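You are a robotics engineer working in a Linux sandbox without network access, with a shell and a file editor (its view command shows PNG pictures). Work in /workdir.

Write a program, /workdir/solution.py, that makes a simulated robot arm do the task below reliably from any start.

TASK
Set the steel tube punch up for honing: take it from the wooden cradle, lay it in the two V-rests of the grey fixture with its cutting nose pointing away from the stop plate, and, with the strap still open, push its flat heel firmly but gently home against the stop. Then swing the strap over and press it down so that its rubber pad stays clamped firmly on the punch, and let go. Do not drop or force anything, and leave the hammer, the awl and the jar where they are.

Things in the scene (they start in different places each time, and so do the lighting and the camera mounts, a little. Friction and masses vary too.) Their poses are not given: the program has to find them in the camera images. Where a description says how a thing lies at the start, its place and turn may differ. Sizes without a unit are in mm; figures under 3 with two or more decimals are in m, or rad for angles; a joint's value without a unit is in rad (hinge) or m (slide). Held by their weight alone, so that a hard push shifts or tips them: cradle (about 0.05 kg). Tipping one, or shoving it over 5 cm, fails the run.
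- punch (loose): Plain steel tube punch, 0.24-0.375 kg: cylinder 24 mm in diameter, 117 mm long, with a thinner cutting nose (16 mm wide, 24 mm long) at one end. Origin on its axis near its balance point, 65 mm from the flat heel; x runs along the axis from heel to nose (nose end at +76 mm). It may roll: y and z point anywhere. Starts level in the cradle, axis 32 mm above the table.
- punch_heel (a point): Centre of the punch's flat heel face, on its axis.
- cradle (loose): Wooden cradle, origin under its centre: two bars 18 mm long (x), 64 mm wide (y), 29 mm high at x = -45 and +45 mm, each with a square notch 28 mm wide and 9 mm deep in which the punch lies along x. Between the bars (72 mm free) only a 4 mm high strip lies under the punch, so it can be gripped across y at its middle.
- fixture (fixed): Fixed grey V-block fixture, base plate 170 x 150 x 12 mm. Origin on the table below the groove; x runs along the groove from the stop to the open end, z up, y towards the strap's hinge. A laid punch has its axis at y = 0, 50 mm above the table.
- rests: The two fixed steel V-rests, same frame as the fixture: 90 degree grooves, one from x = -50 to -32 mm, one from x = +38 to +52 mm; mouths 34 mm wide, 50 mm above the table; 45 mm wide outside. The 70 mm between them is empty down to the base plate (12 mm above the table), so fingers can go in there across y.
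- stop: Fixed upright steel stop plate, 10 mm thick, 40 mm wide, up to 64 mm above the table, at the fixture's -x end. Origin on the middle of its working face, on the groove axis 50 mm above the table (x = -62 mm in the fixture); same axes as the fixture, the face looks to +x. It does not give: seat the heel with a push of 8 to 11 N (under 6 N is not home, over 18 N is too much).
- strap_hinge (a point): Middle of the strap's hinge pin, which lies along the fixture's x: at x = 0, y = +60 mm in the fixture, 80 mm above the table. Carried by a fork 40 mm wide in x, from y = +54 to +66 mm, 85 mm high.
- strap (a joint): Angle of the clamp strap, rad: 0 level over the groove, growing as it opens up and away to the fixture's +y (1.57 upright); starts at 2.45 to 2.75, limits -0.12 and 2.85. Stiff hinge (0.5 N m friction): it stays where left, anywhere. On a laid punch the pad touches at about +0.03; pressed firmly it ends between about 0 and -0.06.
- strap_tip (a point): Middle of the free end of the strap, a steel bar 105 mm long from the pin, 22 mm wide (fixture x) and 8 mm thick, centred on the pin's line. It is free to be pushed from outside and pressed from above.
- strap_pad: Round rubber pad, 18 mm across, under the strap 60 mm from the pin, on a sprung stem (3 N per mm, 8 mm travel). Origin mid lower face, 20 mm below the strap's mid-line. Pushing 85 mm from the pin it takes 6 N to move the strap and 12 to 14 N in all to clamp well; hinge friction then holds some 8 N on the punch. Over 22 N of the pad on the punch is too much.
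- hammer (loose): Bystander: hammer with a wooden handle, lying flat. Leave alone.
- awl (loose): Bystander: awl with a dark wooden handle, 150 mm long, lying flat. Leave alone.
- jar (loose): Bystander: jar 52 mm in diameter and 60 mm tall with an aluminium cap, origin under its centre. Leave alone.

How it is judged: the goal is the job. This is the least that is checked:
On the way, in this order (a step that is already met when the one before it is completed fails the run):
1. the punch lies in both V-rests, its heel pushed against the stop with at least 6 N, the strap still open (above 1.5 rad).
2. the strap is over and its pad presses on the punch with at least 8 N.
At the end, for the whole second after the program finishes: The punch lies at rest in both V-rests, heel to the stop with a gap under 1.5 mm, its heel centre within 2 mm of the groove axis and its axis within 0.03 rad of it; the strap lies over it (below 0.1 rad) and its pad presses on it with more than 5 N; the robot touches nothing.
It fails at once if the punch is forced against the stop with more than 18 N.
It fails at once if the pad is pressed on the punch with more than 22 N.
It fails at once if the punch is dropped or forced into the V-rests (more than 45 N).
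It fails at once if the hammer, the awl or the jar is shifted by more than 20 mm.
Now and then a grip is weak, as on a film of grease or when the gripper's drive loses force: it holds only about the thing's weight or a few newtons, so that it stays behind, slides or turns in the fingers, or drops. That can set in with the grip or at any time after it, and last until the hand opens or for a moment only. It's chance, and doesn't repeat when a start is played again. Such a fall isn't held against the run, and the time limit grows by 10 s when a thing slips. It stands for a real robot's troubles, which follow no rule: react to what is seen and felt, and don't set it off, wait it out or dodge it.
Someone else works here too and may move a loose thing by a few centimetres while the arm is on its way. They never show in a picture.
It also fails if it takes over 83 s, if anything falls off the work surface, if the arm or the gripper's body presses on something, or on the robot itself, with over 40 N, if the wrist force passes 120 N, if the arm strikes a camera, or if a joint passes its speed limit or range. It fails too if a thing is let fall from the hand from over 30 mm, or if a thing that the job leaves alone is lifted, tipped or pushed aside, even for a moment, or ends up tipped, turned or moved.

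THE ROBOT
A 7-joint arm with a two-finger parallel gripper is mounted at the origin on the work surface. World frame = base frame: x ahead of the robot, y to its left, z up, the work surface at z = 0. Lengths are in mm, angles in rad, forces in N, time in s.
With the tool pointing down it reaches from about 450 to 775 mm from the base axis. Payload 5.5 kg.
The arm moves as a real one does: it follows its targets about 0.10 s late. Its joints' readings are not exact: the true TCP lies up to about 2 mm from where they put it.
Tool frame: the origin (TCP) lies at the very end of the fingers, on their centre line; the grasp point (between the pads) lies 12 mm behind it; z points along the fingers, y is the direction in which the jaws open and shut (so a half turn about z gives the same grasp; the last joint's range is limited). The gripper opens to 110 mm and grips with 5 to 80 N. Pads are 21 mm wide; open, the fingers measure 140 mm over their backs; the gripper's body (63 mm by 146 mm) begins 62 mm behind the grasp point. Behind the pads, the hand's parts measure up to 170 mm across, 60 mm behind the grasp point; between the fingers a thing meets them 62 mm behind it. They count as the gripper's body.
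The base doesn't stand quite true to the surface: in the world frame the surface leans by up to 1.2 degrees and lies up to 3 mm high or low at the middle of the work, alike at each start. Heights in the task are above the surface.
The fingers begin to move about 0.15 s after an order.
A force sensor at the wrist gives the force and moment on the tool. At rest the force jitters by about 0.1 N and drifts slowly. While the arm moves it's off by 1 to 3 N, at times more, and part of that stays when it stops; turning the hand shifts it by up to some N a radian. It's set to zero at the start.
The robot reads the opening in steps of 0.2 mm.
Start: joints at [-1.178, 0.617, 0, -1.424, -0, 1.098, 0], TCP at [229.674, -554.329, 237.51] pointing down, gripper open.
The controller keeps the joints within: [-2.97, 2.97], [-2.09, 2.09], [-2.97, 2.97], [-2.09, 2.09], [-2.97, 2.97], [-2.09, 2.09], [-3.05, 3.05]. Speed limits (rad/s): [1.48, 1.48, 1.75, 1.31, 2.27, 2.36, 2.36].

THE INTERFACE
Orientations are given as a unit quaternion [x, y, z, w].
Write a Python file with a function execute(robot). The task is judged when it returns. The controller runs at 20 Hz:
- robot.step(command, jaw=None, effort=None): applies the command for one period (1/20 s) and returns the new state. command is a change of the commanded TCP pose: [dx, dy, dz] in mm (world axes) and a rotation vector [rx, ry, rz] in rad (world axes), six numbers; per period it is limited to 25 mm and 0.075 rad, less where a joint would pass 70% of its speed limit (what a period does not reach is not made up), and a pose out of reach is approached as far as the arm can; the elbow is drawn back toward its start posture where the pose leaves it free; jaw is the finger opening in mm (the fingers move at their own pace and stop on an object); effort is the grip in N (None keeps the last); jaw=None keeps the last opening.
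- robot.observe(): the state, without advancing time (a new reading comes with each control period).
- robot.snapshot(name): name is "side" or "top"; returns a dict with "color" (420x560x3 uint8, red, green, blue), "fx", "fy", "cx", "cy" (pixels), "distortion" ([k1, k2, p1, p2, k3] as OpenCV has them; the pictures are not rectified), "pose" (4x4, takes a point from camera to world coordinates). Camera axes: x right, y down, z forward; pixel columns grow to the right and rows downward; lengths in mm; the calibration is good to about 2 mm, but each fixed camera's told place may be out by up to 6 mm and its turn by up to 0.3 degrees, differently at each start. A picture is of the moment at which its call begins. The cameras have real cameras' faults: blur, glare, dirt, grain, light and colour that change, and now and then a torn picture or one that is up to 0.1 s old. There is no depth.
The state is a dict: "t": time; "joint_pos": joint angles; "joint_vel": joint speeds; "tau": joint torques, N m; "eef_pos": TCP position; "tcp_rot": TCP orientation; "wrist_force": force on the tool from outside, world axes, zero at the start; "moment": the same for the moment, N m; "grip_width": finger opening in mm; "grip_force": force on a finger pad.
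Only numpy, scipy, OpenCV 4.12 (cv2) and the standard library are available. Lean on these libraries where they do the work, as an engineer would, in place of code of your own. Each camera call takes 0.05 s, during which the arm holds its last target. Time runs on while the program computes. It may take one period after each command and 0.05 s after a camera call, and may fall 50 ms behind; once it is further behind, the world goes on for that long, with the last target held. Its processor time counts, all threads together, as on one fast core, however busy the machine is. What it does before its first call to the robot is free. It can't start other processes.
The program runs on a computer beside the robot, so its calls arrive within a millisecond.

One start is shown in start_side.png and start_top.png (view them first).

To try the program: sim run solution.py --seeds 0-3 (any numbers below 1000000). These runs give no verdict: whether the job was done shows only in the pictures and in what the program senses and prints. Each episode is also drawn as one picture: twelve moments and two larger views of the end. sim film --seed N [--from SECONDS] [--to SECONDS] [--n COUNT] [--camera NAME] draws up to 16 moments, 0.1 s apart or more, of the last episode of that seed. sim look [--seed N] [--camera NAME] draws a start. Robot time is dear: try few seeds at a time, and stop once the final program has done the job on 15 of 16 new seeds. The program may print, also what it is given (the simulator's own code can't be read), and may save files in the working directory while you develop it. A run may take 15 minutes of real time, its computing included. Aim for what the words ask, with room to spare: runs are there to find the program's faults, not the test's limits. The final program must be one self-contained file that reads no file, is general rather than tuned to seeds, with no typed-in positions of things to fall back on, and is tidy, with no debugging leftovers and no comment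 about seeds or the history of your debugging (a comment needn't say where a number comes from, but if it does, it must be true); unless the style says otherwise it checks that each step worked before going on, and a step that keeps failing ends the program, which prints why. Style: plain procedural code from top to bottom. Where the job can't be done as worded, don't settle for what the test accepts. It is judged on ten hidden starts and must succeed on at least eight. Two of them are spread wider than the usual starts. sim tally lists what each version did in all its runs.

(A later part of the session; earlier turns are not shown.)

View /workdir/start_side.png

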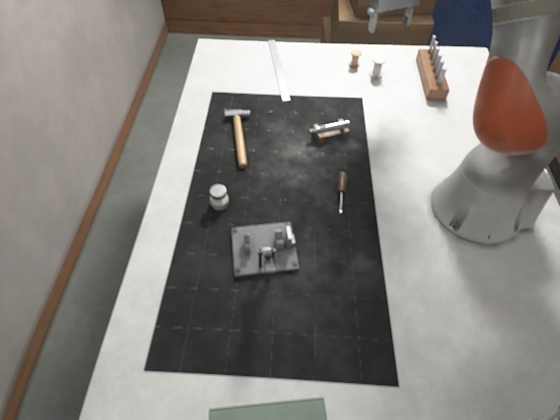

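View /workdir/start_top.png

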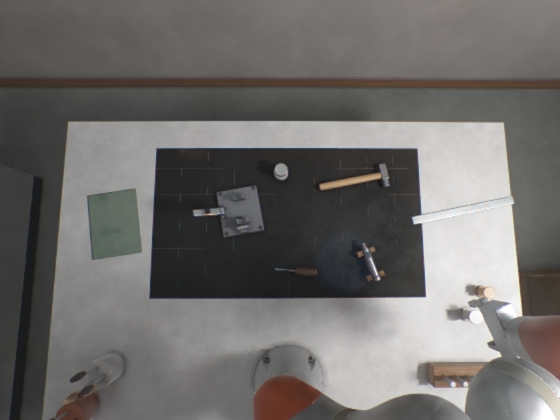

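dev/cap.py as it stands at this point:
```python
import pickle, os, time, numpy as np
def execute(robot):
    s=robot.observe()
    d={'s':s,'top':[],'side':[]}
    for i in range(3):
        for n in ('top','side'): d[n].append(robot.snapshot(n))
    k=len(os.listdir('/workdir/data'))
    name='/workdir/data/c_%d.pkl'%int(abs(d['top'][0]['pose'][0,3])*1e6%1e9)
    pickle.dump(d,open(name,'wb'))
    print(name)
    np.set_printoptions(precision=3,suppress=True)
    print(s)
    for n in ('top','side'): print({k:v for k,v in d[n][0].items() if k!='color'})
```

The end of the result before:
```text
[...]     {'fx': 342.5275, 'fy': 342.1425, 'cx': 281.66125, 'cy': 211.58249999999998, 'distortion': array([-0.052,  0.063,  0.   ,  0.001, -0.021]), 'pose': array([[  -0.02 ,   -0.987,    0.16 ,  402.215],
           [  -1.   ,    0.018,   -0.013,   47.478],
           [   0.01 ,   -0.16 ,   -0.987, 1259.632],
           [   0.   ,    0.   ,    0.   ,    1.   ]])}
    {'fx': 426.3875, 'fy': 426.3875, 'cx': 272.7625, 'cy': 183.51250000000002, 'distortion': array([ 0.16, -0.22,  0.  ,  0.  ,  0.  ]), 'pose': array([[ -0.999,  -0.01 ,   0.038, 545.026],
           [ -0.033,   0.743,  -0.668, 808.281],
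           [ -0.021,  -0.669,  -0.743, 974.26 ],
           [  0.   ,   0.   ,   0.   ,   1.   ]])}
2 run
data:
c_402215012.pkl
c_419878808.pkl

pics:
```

```bash
cd /workdir; sed -i '/np.set_print/,$d' dev/cap.py; sim run dev/cap.py --seeds 2-19 | grep -E "seed|pkl" | paste - - ; ls pics; cat > dev/mont.py <<'E'
import pickle,glob,os,cv2,numpy as np
fs=sorted(glob.glob('data/c_*.pkl'),key=os.path.getmtime)
for i,f in enumerate(fs): os.rename(f,'data/s%02d.pkl'%i)
fs=sorted(glob.glob('data/s*.pkl'))
for n,(x,y,w,h) in dict(top=(120,110,340,220),side=(130,60,300,340)).items():
    ims=[pickle.load(open(f,'rb'))[n][0]['color'][y:y+h,x:x+w,::-1] for f in fs]
    c=4 if n=='top' else 5
    m=np.vstack([np.hstack(ims[i:i+c]) for i in range(0,20,c)])
    cv2.imwrite(f'/tmp/m_{n}.png',cv2.resize(m,None,fx=1.4,fy=1.4,interpolation=cv2.INTER_CUBIC))
E
python3 dev/mont.py
```

View /tmp/m_top.png

View /tmp/m_side.png

```text
seed 2: ran (1.6 s)	    /workdir/data/c_413604955.pkl
seed 3: ran (1.6 s)	    /workdir/data/c_426626525.pkl
seed 4: ran (1.6 s)	    /workdir/data/c_403244780.pkl
seed 5: ran (1.6 s)	    /workdir/data/c_412236078.pkl
seed 6: ran (1.6 s)	    /workdir/data/c_439382344.pkl
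seed 7: ran (1.6 s)	    /workdir/data/c_399131438.pkl
seed 8: ran (1.6 s)	    /workdir/data/c_434198547.pkl
seed 9: ran (1.6 s)	    /workdir/data/c_412545218.pkl
seed 10: ran (1.6 s)	    /workdir/data/c_438942606.pkl
seed 11: ran (1.6 s)	    /workdir/data/c_409096374.pkl
seed 12: ran (1.6 s)	    /workdir/data/c_421854173.pkl
seed 13: ran (1.6 s)	    /workdir/data/c_436451149.pkl
seed 14: ran (1.6 s)	    /workdir/data/c_433387922.pkl
seed 15: ran (1.6 s)	    /workdir/data/c_409593837.pkl
seed 16: ran (1.6 s)	    /workdir/data/c_413106952.pkl
seed 17: ran (1.6 s)	    /workdir/data/c_440301043.pkl
seed 18: ran (1.6 s)	    /workdir/data/c_422844373.pkl
seed 19: ran (1.6 s)	    /workdir/data/c_435793856.pkl
```

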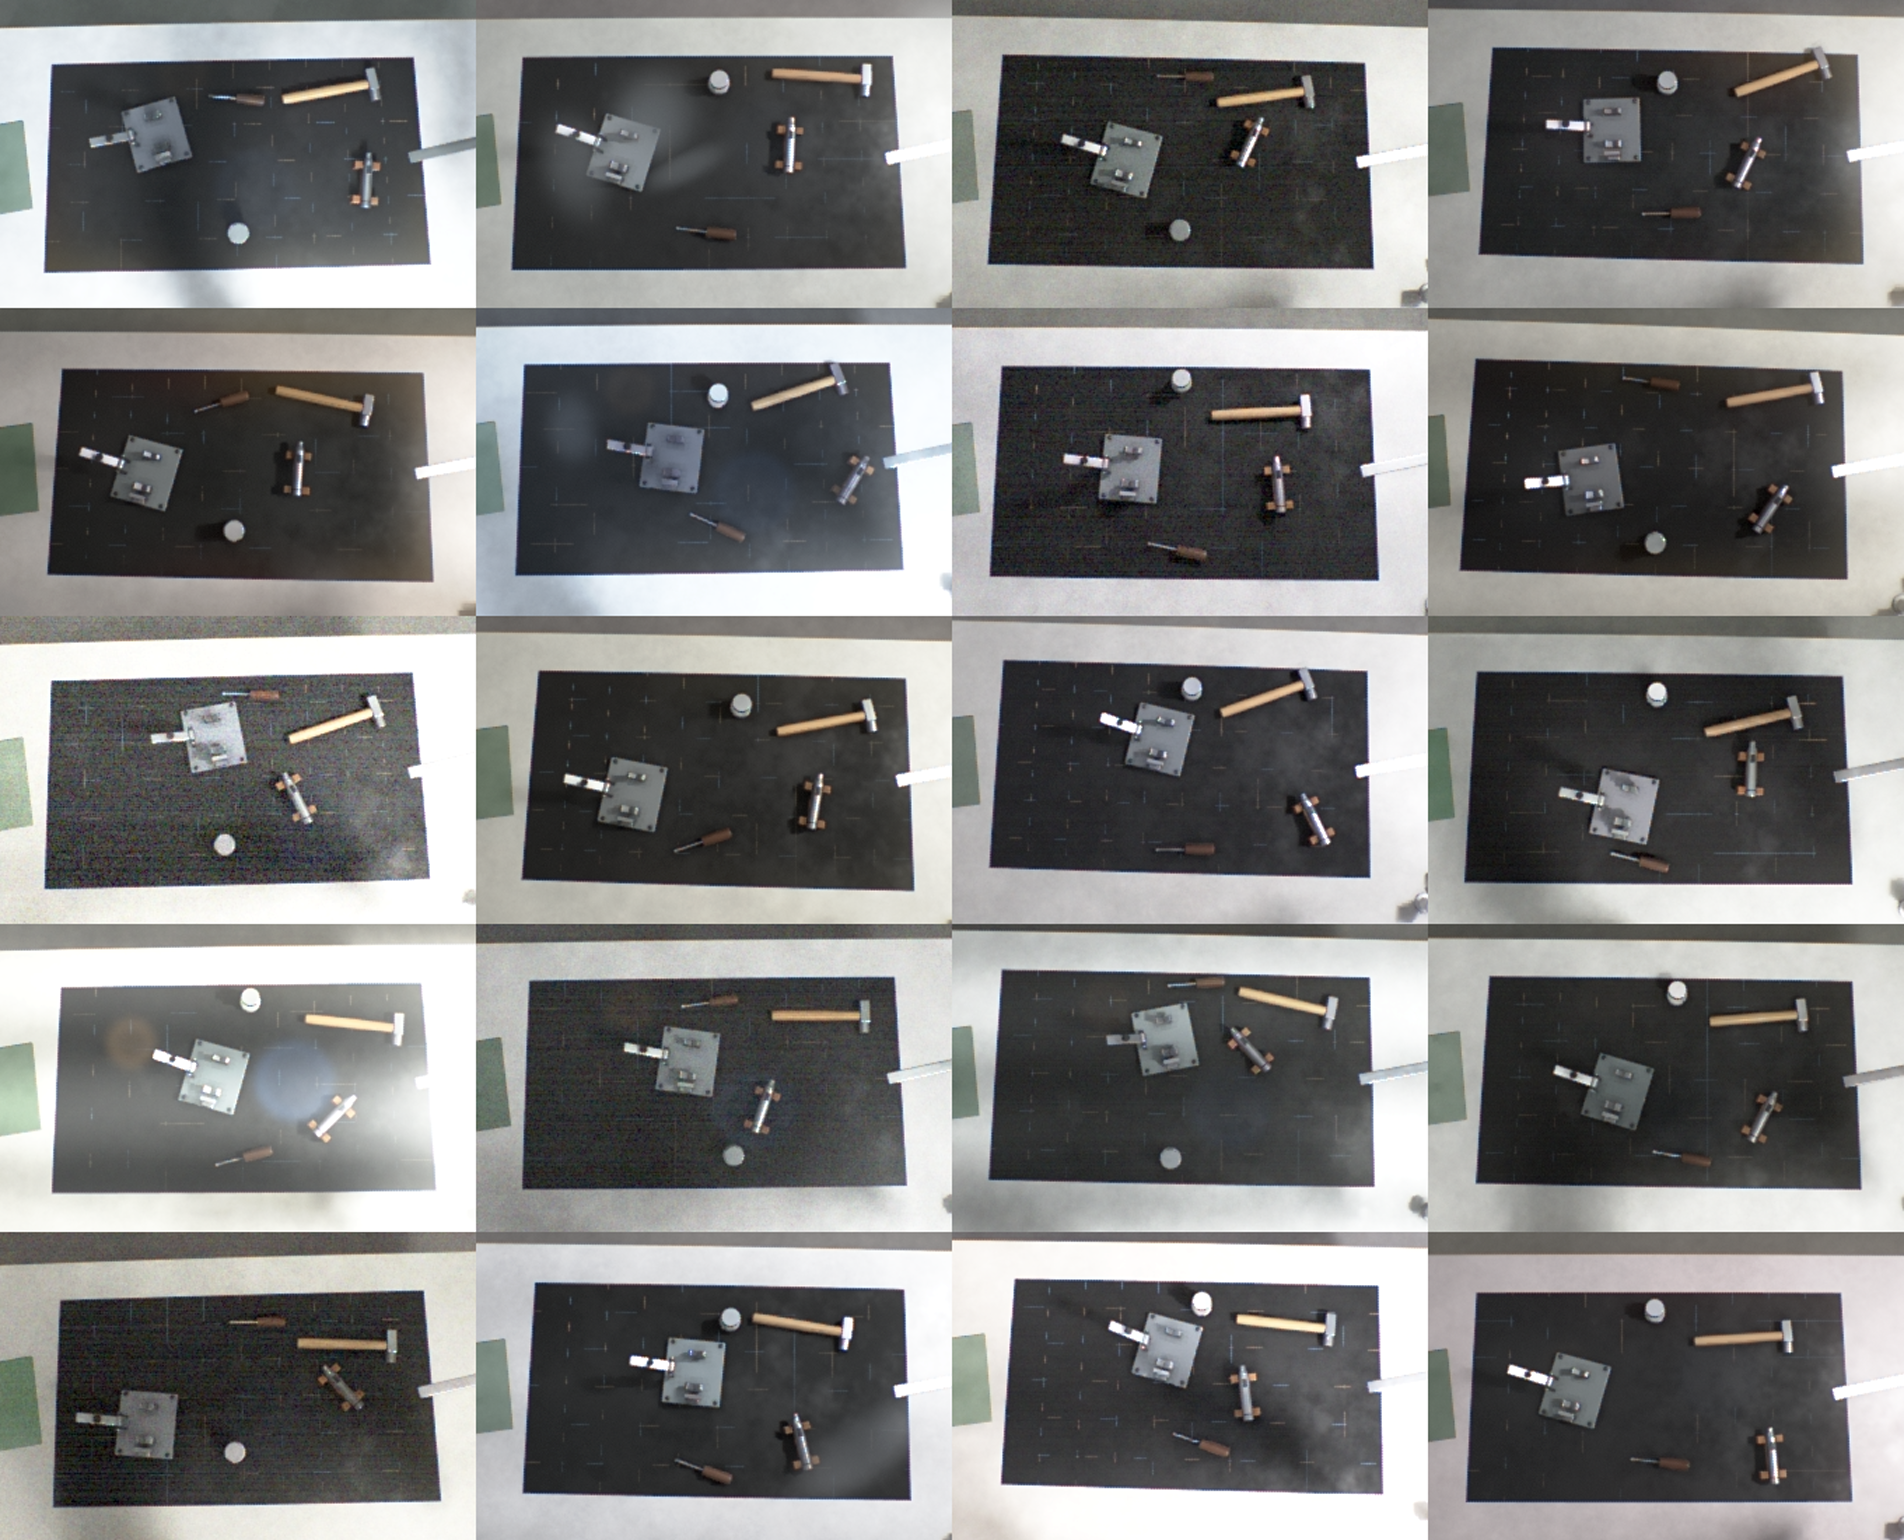

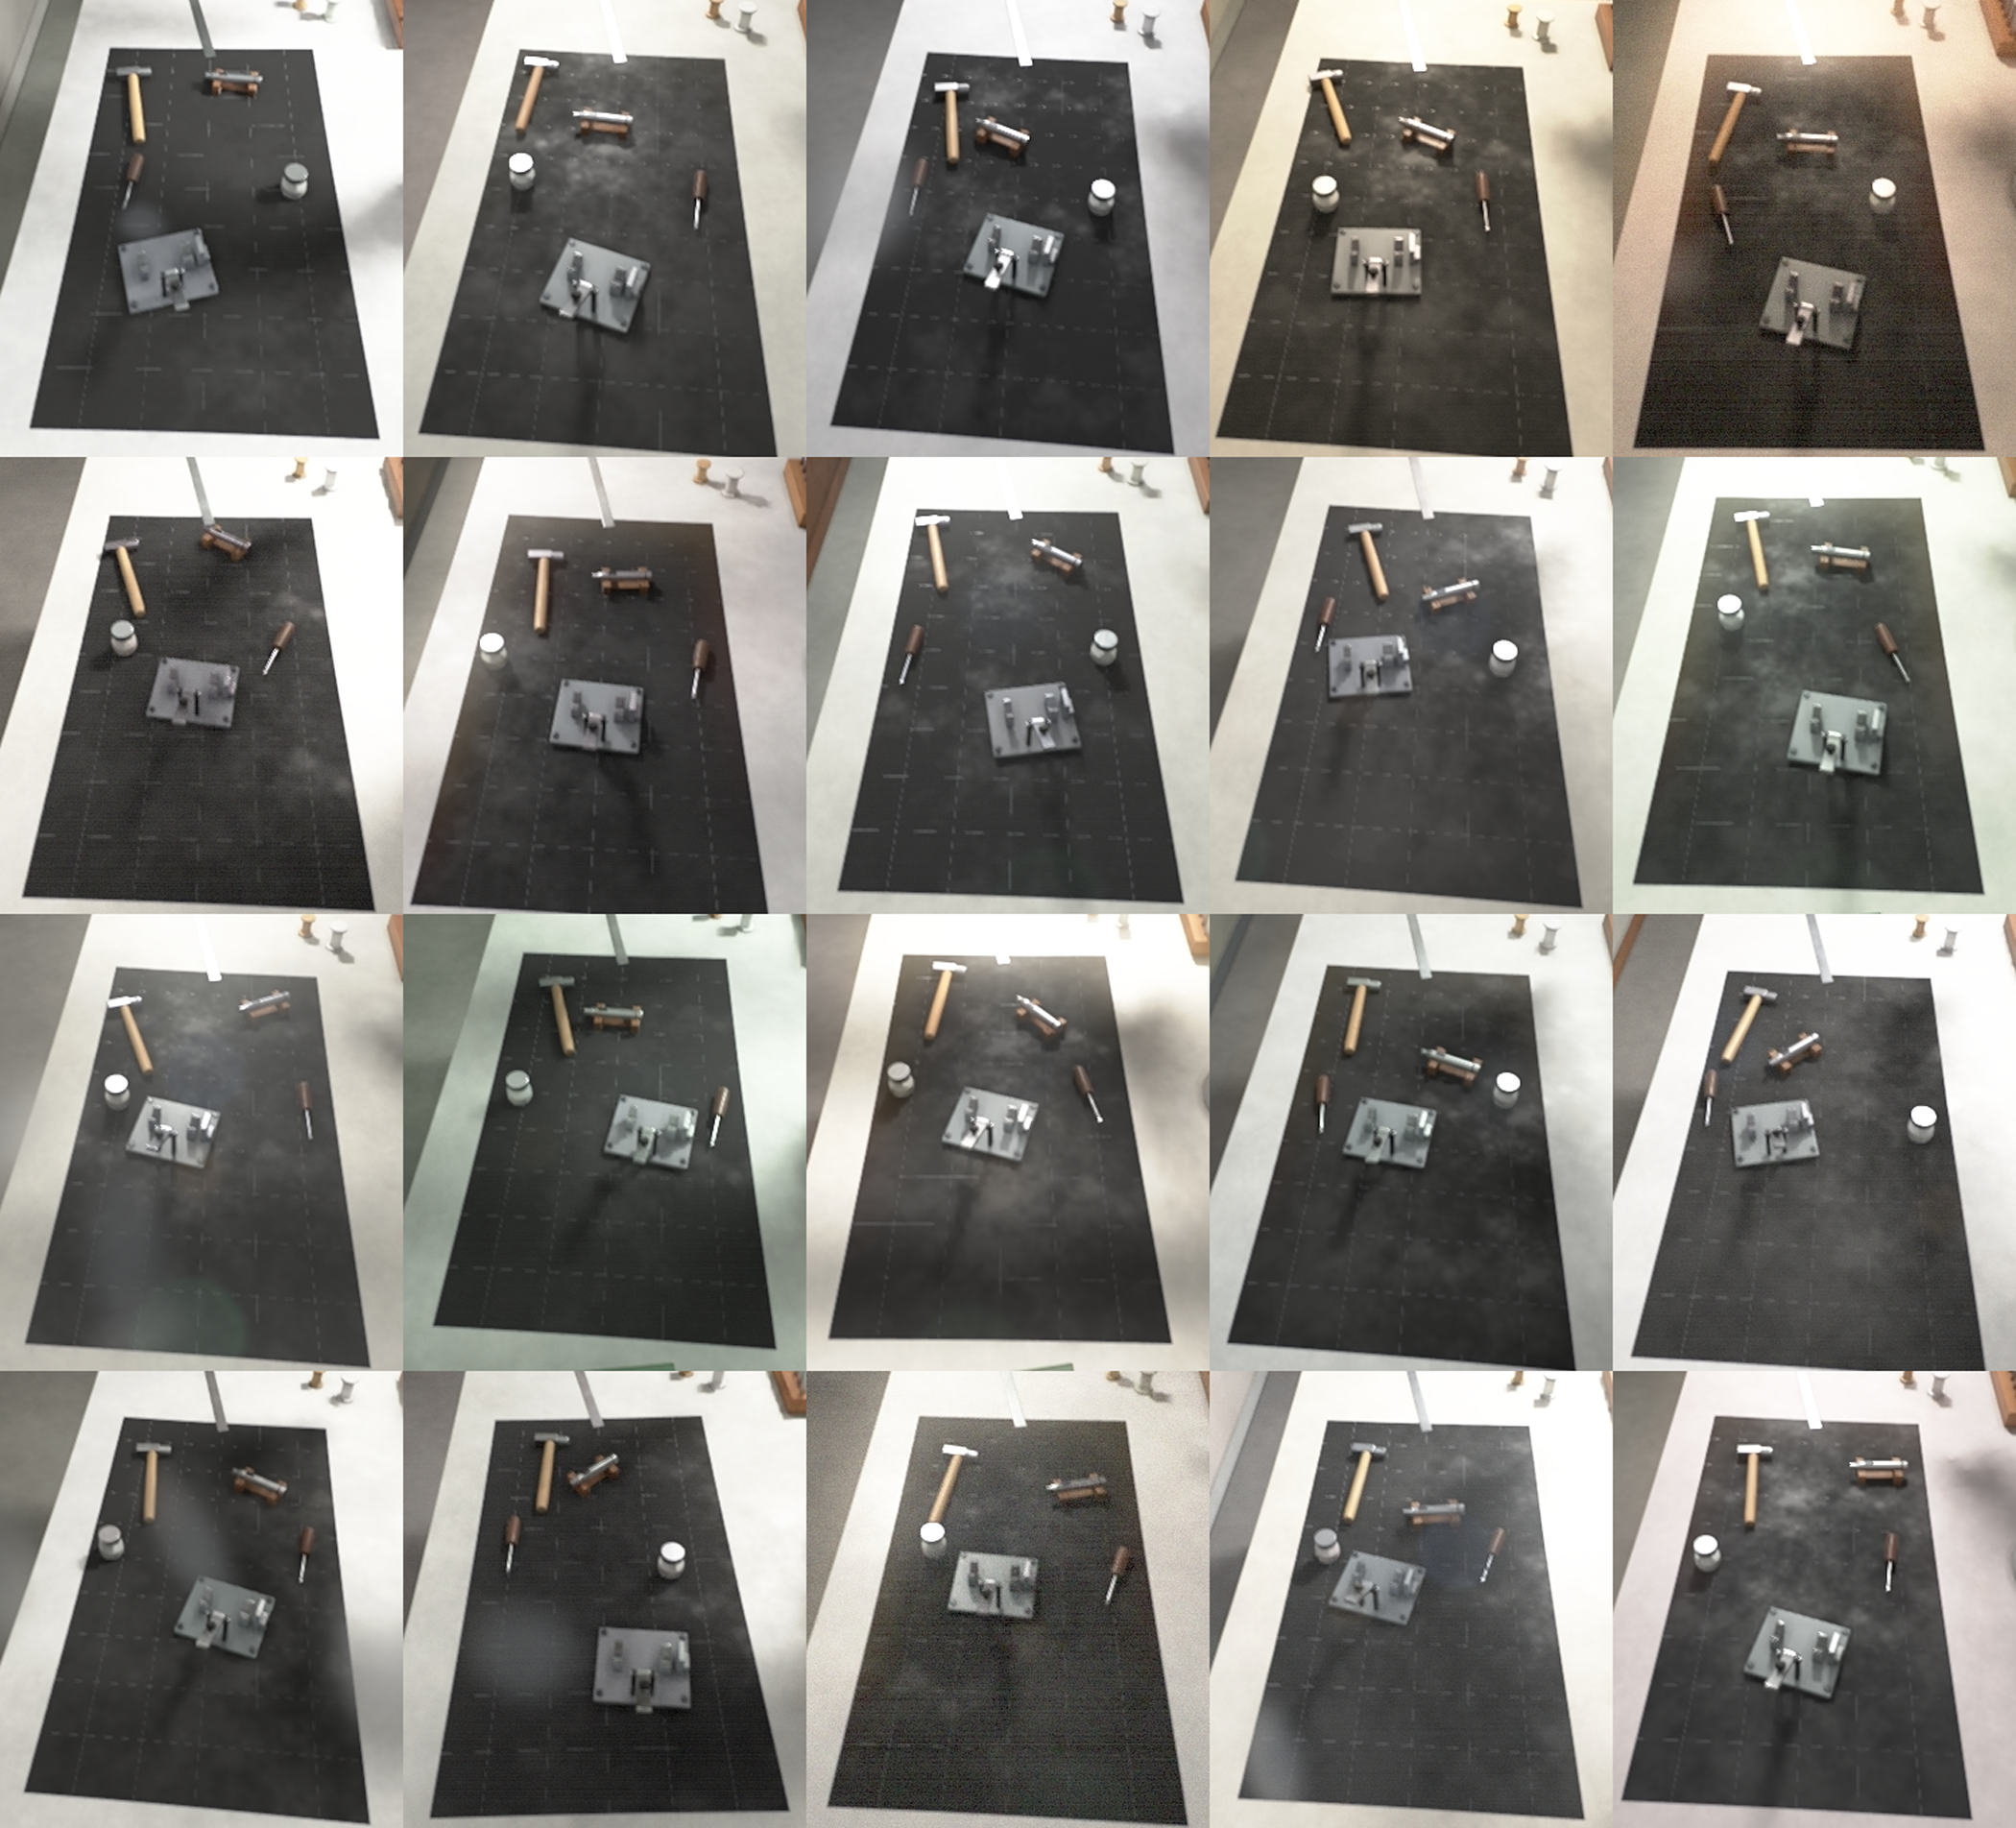

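```bash
cd /workdir; cat > dev/v0.py <<'E'
import pickle,glob,cv2,numpy as np,time
from scipy.optimize import minimize
from scipy.ndimage import map_coordinates
def cam(shots):
    s=shots[0]
    return dict(img=np.median([x['color'] for x in shots],axis=0).astype(np.float32),K=np.array([[s['fx'],0,s['cx']],[0,s['fy'],s['cy']],[0,0,1]]),D=np.array(s['distortion']),T=np.linalg.inv(s['pose']),eye=s['pose'][:3,3])
def rz(a): return np.array([[np.cos(a),-np.sin(a),0],[np.sin(a),np.cos(a),0],[0,0,1]])
def ortho(c,img,ctr,yaw,size,res):
    w,h=[int(s/res)|1 for s in size]; R=rz(yaw)
    o=ctr-R@[res*(w//2),res*(h//2),0]
    H=c['T'][:3,:3]@np.c_[R[:,0]*res,R[:,1]*res,o]; H[:,2]+=c['T'][:3,3]
    m=cv2.initUndistortRectifyMap(c['K'],c['D'],np.linalg.inv(H),np.eye(3),(w,h),cv2.CV_32FC1)
    return cv2.remap(img,*m,cv2.INTER_CUBIC,borderMode=cv2.BORDER_REPLICATE)
def proj(c,P):
    return cv2.projectPoints(P@c['T'][:3,:3].T+c['T'][:3,3],np.zeros(3),np.zeros(3),c['K'],c['D'])[0][:,0]
def samp(c,img,P):
    return map_coordinates(img,proj(c,P).T[::-1],order=1,mode='nearest')
def templ(boxes,yaw,res,half):
    g=np.arange(-half,half+1)*res; X,Y=np.meshgrid(g,g)
    x=X*np.cos(yaw)+Y*np.sin(yaw); y=-X*np.sin(yaw)+Y*np.cos(yaw)
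    t=np.zeros(X.shape,np.float32)
    for x0,x1,y0,y1,v in boxes: t[(x>=x0)&(x<=x1)&(y>=y0)&(y<=y1)]=v
    return np.where(t>0,t/t[t>0].sum(),t/-t[t<0].sum())
def search(o,boxes,yaws,res,half,ctr):
    S=np.array([cv2.filter2D(o,-1,templ(boxes,a,res,half)) for a in yaws])
    k,j,i=np.unravel_index(S.argmax(),S.shape)
    return np.array([ctr[0]+(i-o.shape[1]//2)*res,ctr[1]+(j-o.shape[0]//2)*res,yaws[k]]),S.max()
if __name__=='__main__':
  out={'top':[],'side':[]};pp={'top':[],'side':[]}
  for f in sorted(glob.glob('data/s*.pkl')):
    d=pickle.load(open(f,'rb')); C={n:cam(d[n]) for n in('top','side')}
    for c in C.values(): c['g']=np.log(cv2.GaussianBlur(c['img'].mean(2),(0,0),.6)+20)
    c=C['top']; ctr=np.array([610,0,12.])
    o=ortho(c,c['g'],ctr,0,(520,900),4)
    p,s=search(o,[(-100,100,-90,90,-1),(-85,85,-75,75,1),(-11,11,75,160,1)],np.arange(-np.pi,np.pi,.1),4,42,ctr)
    u=np.linspace(-70,70,29);v=np.linspace(-60,60,25)
    P=np.array([(a,s*75,12) for a in u for s in(-1,1) if s<0 or abs(a)>30]+[(s*85,a,12) for a in v for s in(-1,1)])
    N=np.where(np.abs(P)==[85,75,0],np.sign(P),0)
    r={}
    for n,c in C.items():
        def cost(q):
            R=rz(q[2]/80);o=np.r_[q[:2],0]
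            return -np.mean(samp(c,c['g'],(P-3*N)@R.T+o)-samp(c,c['g'],(P+3*N)@R.T+o))
        q0=p*[1,1,80]
        G=[q0+[a,b,0] for a in range(-15,16,5) for b in range(-15,16,5)];q0=min(G,key=cost)
        m=minimize(cost,q0,method='Nelder-Mead',options=dict(initial_simplex=q0+np.r_[np.zeros((1,3)),3*np.eye(3)],xatol=.05))
        r[n]=m.x/[1,1,80]
        out[n].append([ortho(c,c['img'],np.r_[r[n][:2],z],r[n][2],(260,380),.5) for z in(12,50,80)])
    c=C['top'];im=cv2.GaussianBlur(c['img'],(0,0),.6)
    wood=(im[...,0]-im[...,2])/(im.sum(2)/3+30)
    ctr=np.array([610,0,29.]);o=ortho(c,wood,ctr,0,(520,900),2)
    q,s2=search(o,[(-64,64,-42,42,-1)]+[(a-9,a+9,b-9,b+9,1) for a in(-45,45) for b in(-23,23)],np.arange(-np.pi/2,np.pi/2,.06),2,40,ctr)
    print(f,r['top'].round(3),(r['side']-r['top']).round(3),round(s,2),q.round(2),round(s2,2))
    for n,c in C.items(): pp[n].append(ortho(c,c['img'],np.r_[q[:2],32],q[2],(200,130),.55))
  cv2.imwrite('/tmp/a.png',np.vstack([np.hstack(np.mean(out[n],0)) for n in out])[...,::-1]*1.3)
  cv2.imwrite('/tmp/b.png',np.vstack([np.hstack(pp[n][i:i+5]) for n in pp for i in range(0,20,5)])[...,::-1])
E
python3 dev/v0.py
```

View /tmp/a.png

View /tmp/b.png

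```text
data/s00.pkl [6.30986e+02 2.16493e+02 2.69000e-01] [ 3.327e+00 -7.088e+00 -1.000e-03] 0.62 [ 4.92e+02 -3.30e+02 -1.30e-01] 0.3
data/s01.pkl [ 5.83910e+02  2.20204e+02 -2.90000e-01] [-7.461e+00  3.628e+00 -2.000e-03] 0.45 [ 5.90e+02 -2.06e+02 -7.00e-02] 0.31
data/s02.pkl [ 5.63078e+02  1.51333e+02 -2.47000e-01] [ 2.442e+00  6.838e+00 -1.000e-03] 0.82 [ 6.08e+02 -1.70e+02 -4.30e-01] 0.33
data/s03.pkl [6.16526e+02 1.56544e+02 5.40000e-02] [ 0.148  2.253 -0.013] 0.7 [ 5.28e+02 -1.94e+02 -4.30e-01] 0.26
data/s04.pkl [ 5.47568e+02  2.45966e+02 -2.55000e-01] [3.695e+00 5.319e+00 4.000e-03] 0.79 [ 5.50e+02 -1.48e+02 -7.00e-02] 0.28
data/s05.pkl [ 5.78618e+02  9.81970e+01 -1.32000e-01] [1.794 0.324 0.003] 0.54 [ 512.   -370.     -0.61] 0.21
data/s06.pkl [ 5.60134e+02  1.38663e+02 -7.00000e-02] [ 4.009  5.362 -0.007] 0.79 [ 5.12e+02 -2.44e+02  1.10e-01] 0.3
data/s07.pkl [5.24814e+02 1.70466e+02 1.72000e-01] [-4.57  -4.217 -0.007] 0.75 [ 456.   -294.     -0.61] 0.28
data/s08.pkl [6.76081e+02 5.60940e+01 1.65000e-01] [-6.604e+00  9.802e+00  9.000e-03] 0.58 [ 5.06e+02 -1.54e+02  4.10e-01] 0.29
data/s09.pkl [ 5.05155e+02  2.18956e+02 -1.63000e-01] [3.288e+00 6.449e+00 2.000e-03] 0.78 [ 4.88e+02 -2.46e+02 -1.30e-01] 0.27
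data/s10.pkl [ 6.32054e+02  6.32170e+01 -2.13000e-01] [-1.04e+00  8.20e+00  1.00e-03] 0.76 [ 426.   -344.      0.47] 0.29
data/s11.pkl [ 4.79879e+02  9.60540e+01 -1.96000e-01] [ 0.765 -3.323  0.01 ] 0.78 [ 5.66e+02 -2.32e+02 -7.00e-02] 0.31
data/s12.pkl [ 5.76479e+02  7.17450e+01 -2.83000e-01] [ 1.2488e+01 -2.4230e+00  3.0000e-03] 0.44 [ 462.   -230.     -0.79] 0.18
data/s13.pkl [ 6.16025e+02  6.78490e+01 -1.44000e-01] [-8.621e+00 -4.044e+00  2.000e-03] 0.62 [ 4.84e+02 -1.22e+02 -3.70e-01] 0.26
data/s14.pkl [6.53914e+02 5.78780e+01 2.19000e-01] [ 5.482e+00 -5.368e+00 -1.000e-03] 0.61 [ 626.   -166.      0.77] 0.25
data/s15.pkl [ 5.25182e+02  1.38667e+02 -2.77000e-01] [-2.946e+00  2.212e+00  2.000e-03] 0.69 [ 458.   -236.     -0.49] 0.25
data/s16.pkl [ 4.88220e+02  2.46817e+02 -9.70000e-02] [8.111e+00 1.112e+00 4.000e-03] 0.7 [ 574.   -262.      0.71] 0.26
data/s17.pkl [ 5.95095e+02  7.02640e+01 -7.90000e-02] [ 7.1750e+00 -1.1123e+01  6.0000e-03] 0.8 [ 4.12e+02 -2.06e+02  2.30e-01] 0.24
data/s18.pkl [ 6.47531e+02  7.29900e+01 -2.51000e-01] [-1.089e+00  5.979e+00  1.000e-03] 0.72 [ 5.30e+02 -1.32e+02  1.10e-01] 0.3
data/s19.pkl [ 5.73221e+02  2.25719e+02 -2.60000e-01] [ 4.19  -3.558 -0.   ] 0.67 [ 4.00e+02 -2.82e+02  1.10e-01] 0.28
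[ WARN:0@57.896] global loadsave.cpp:1063 imwrite_ Unsupported depth image for selected encoder is fallbacked to CV_8U.
```

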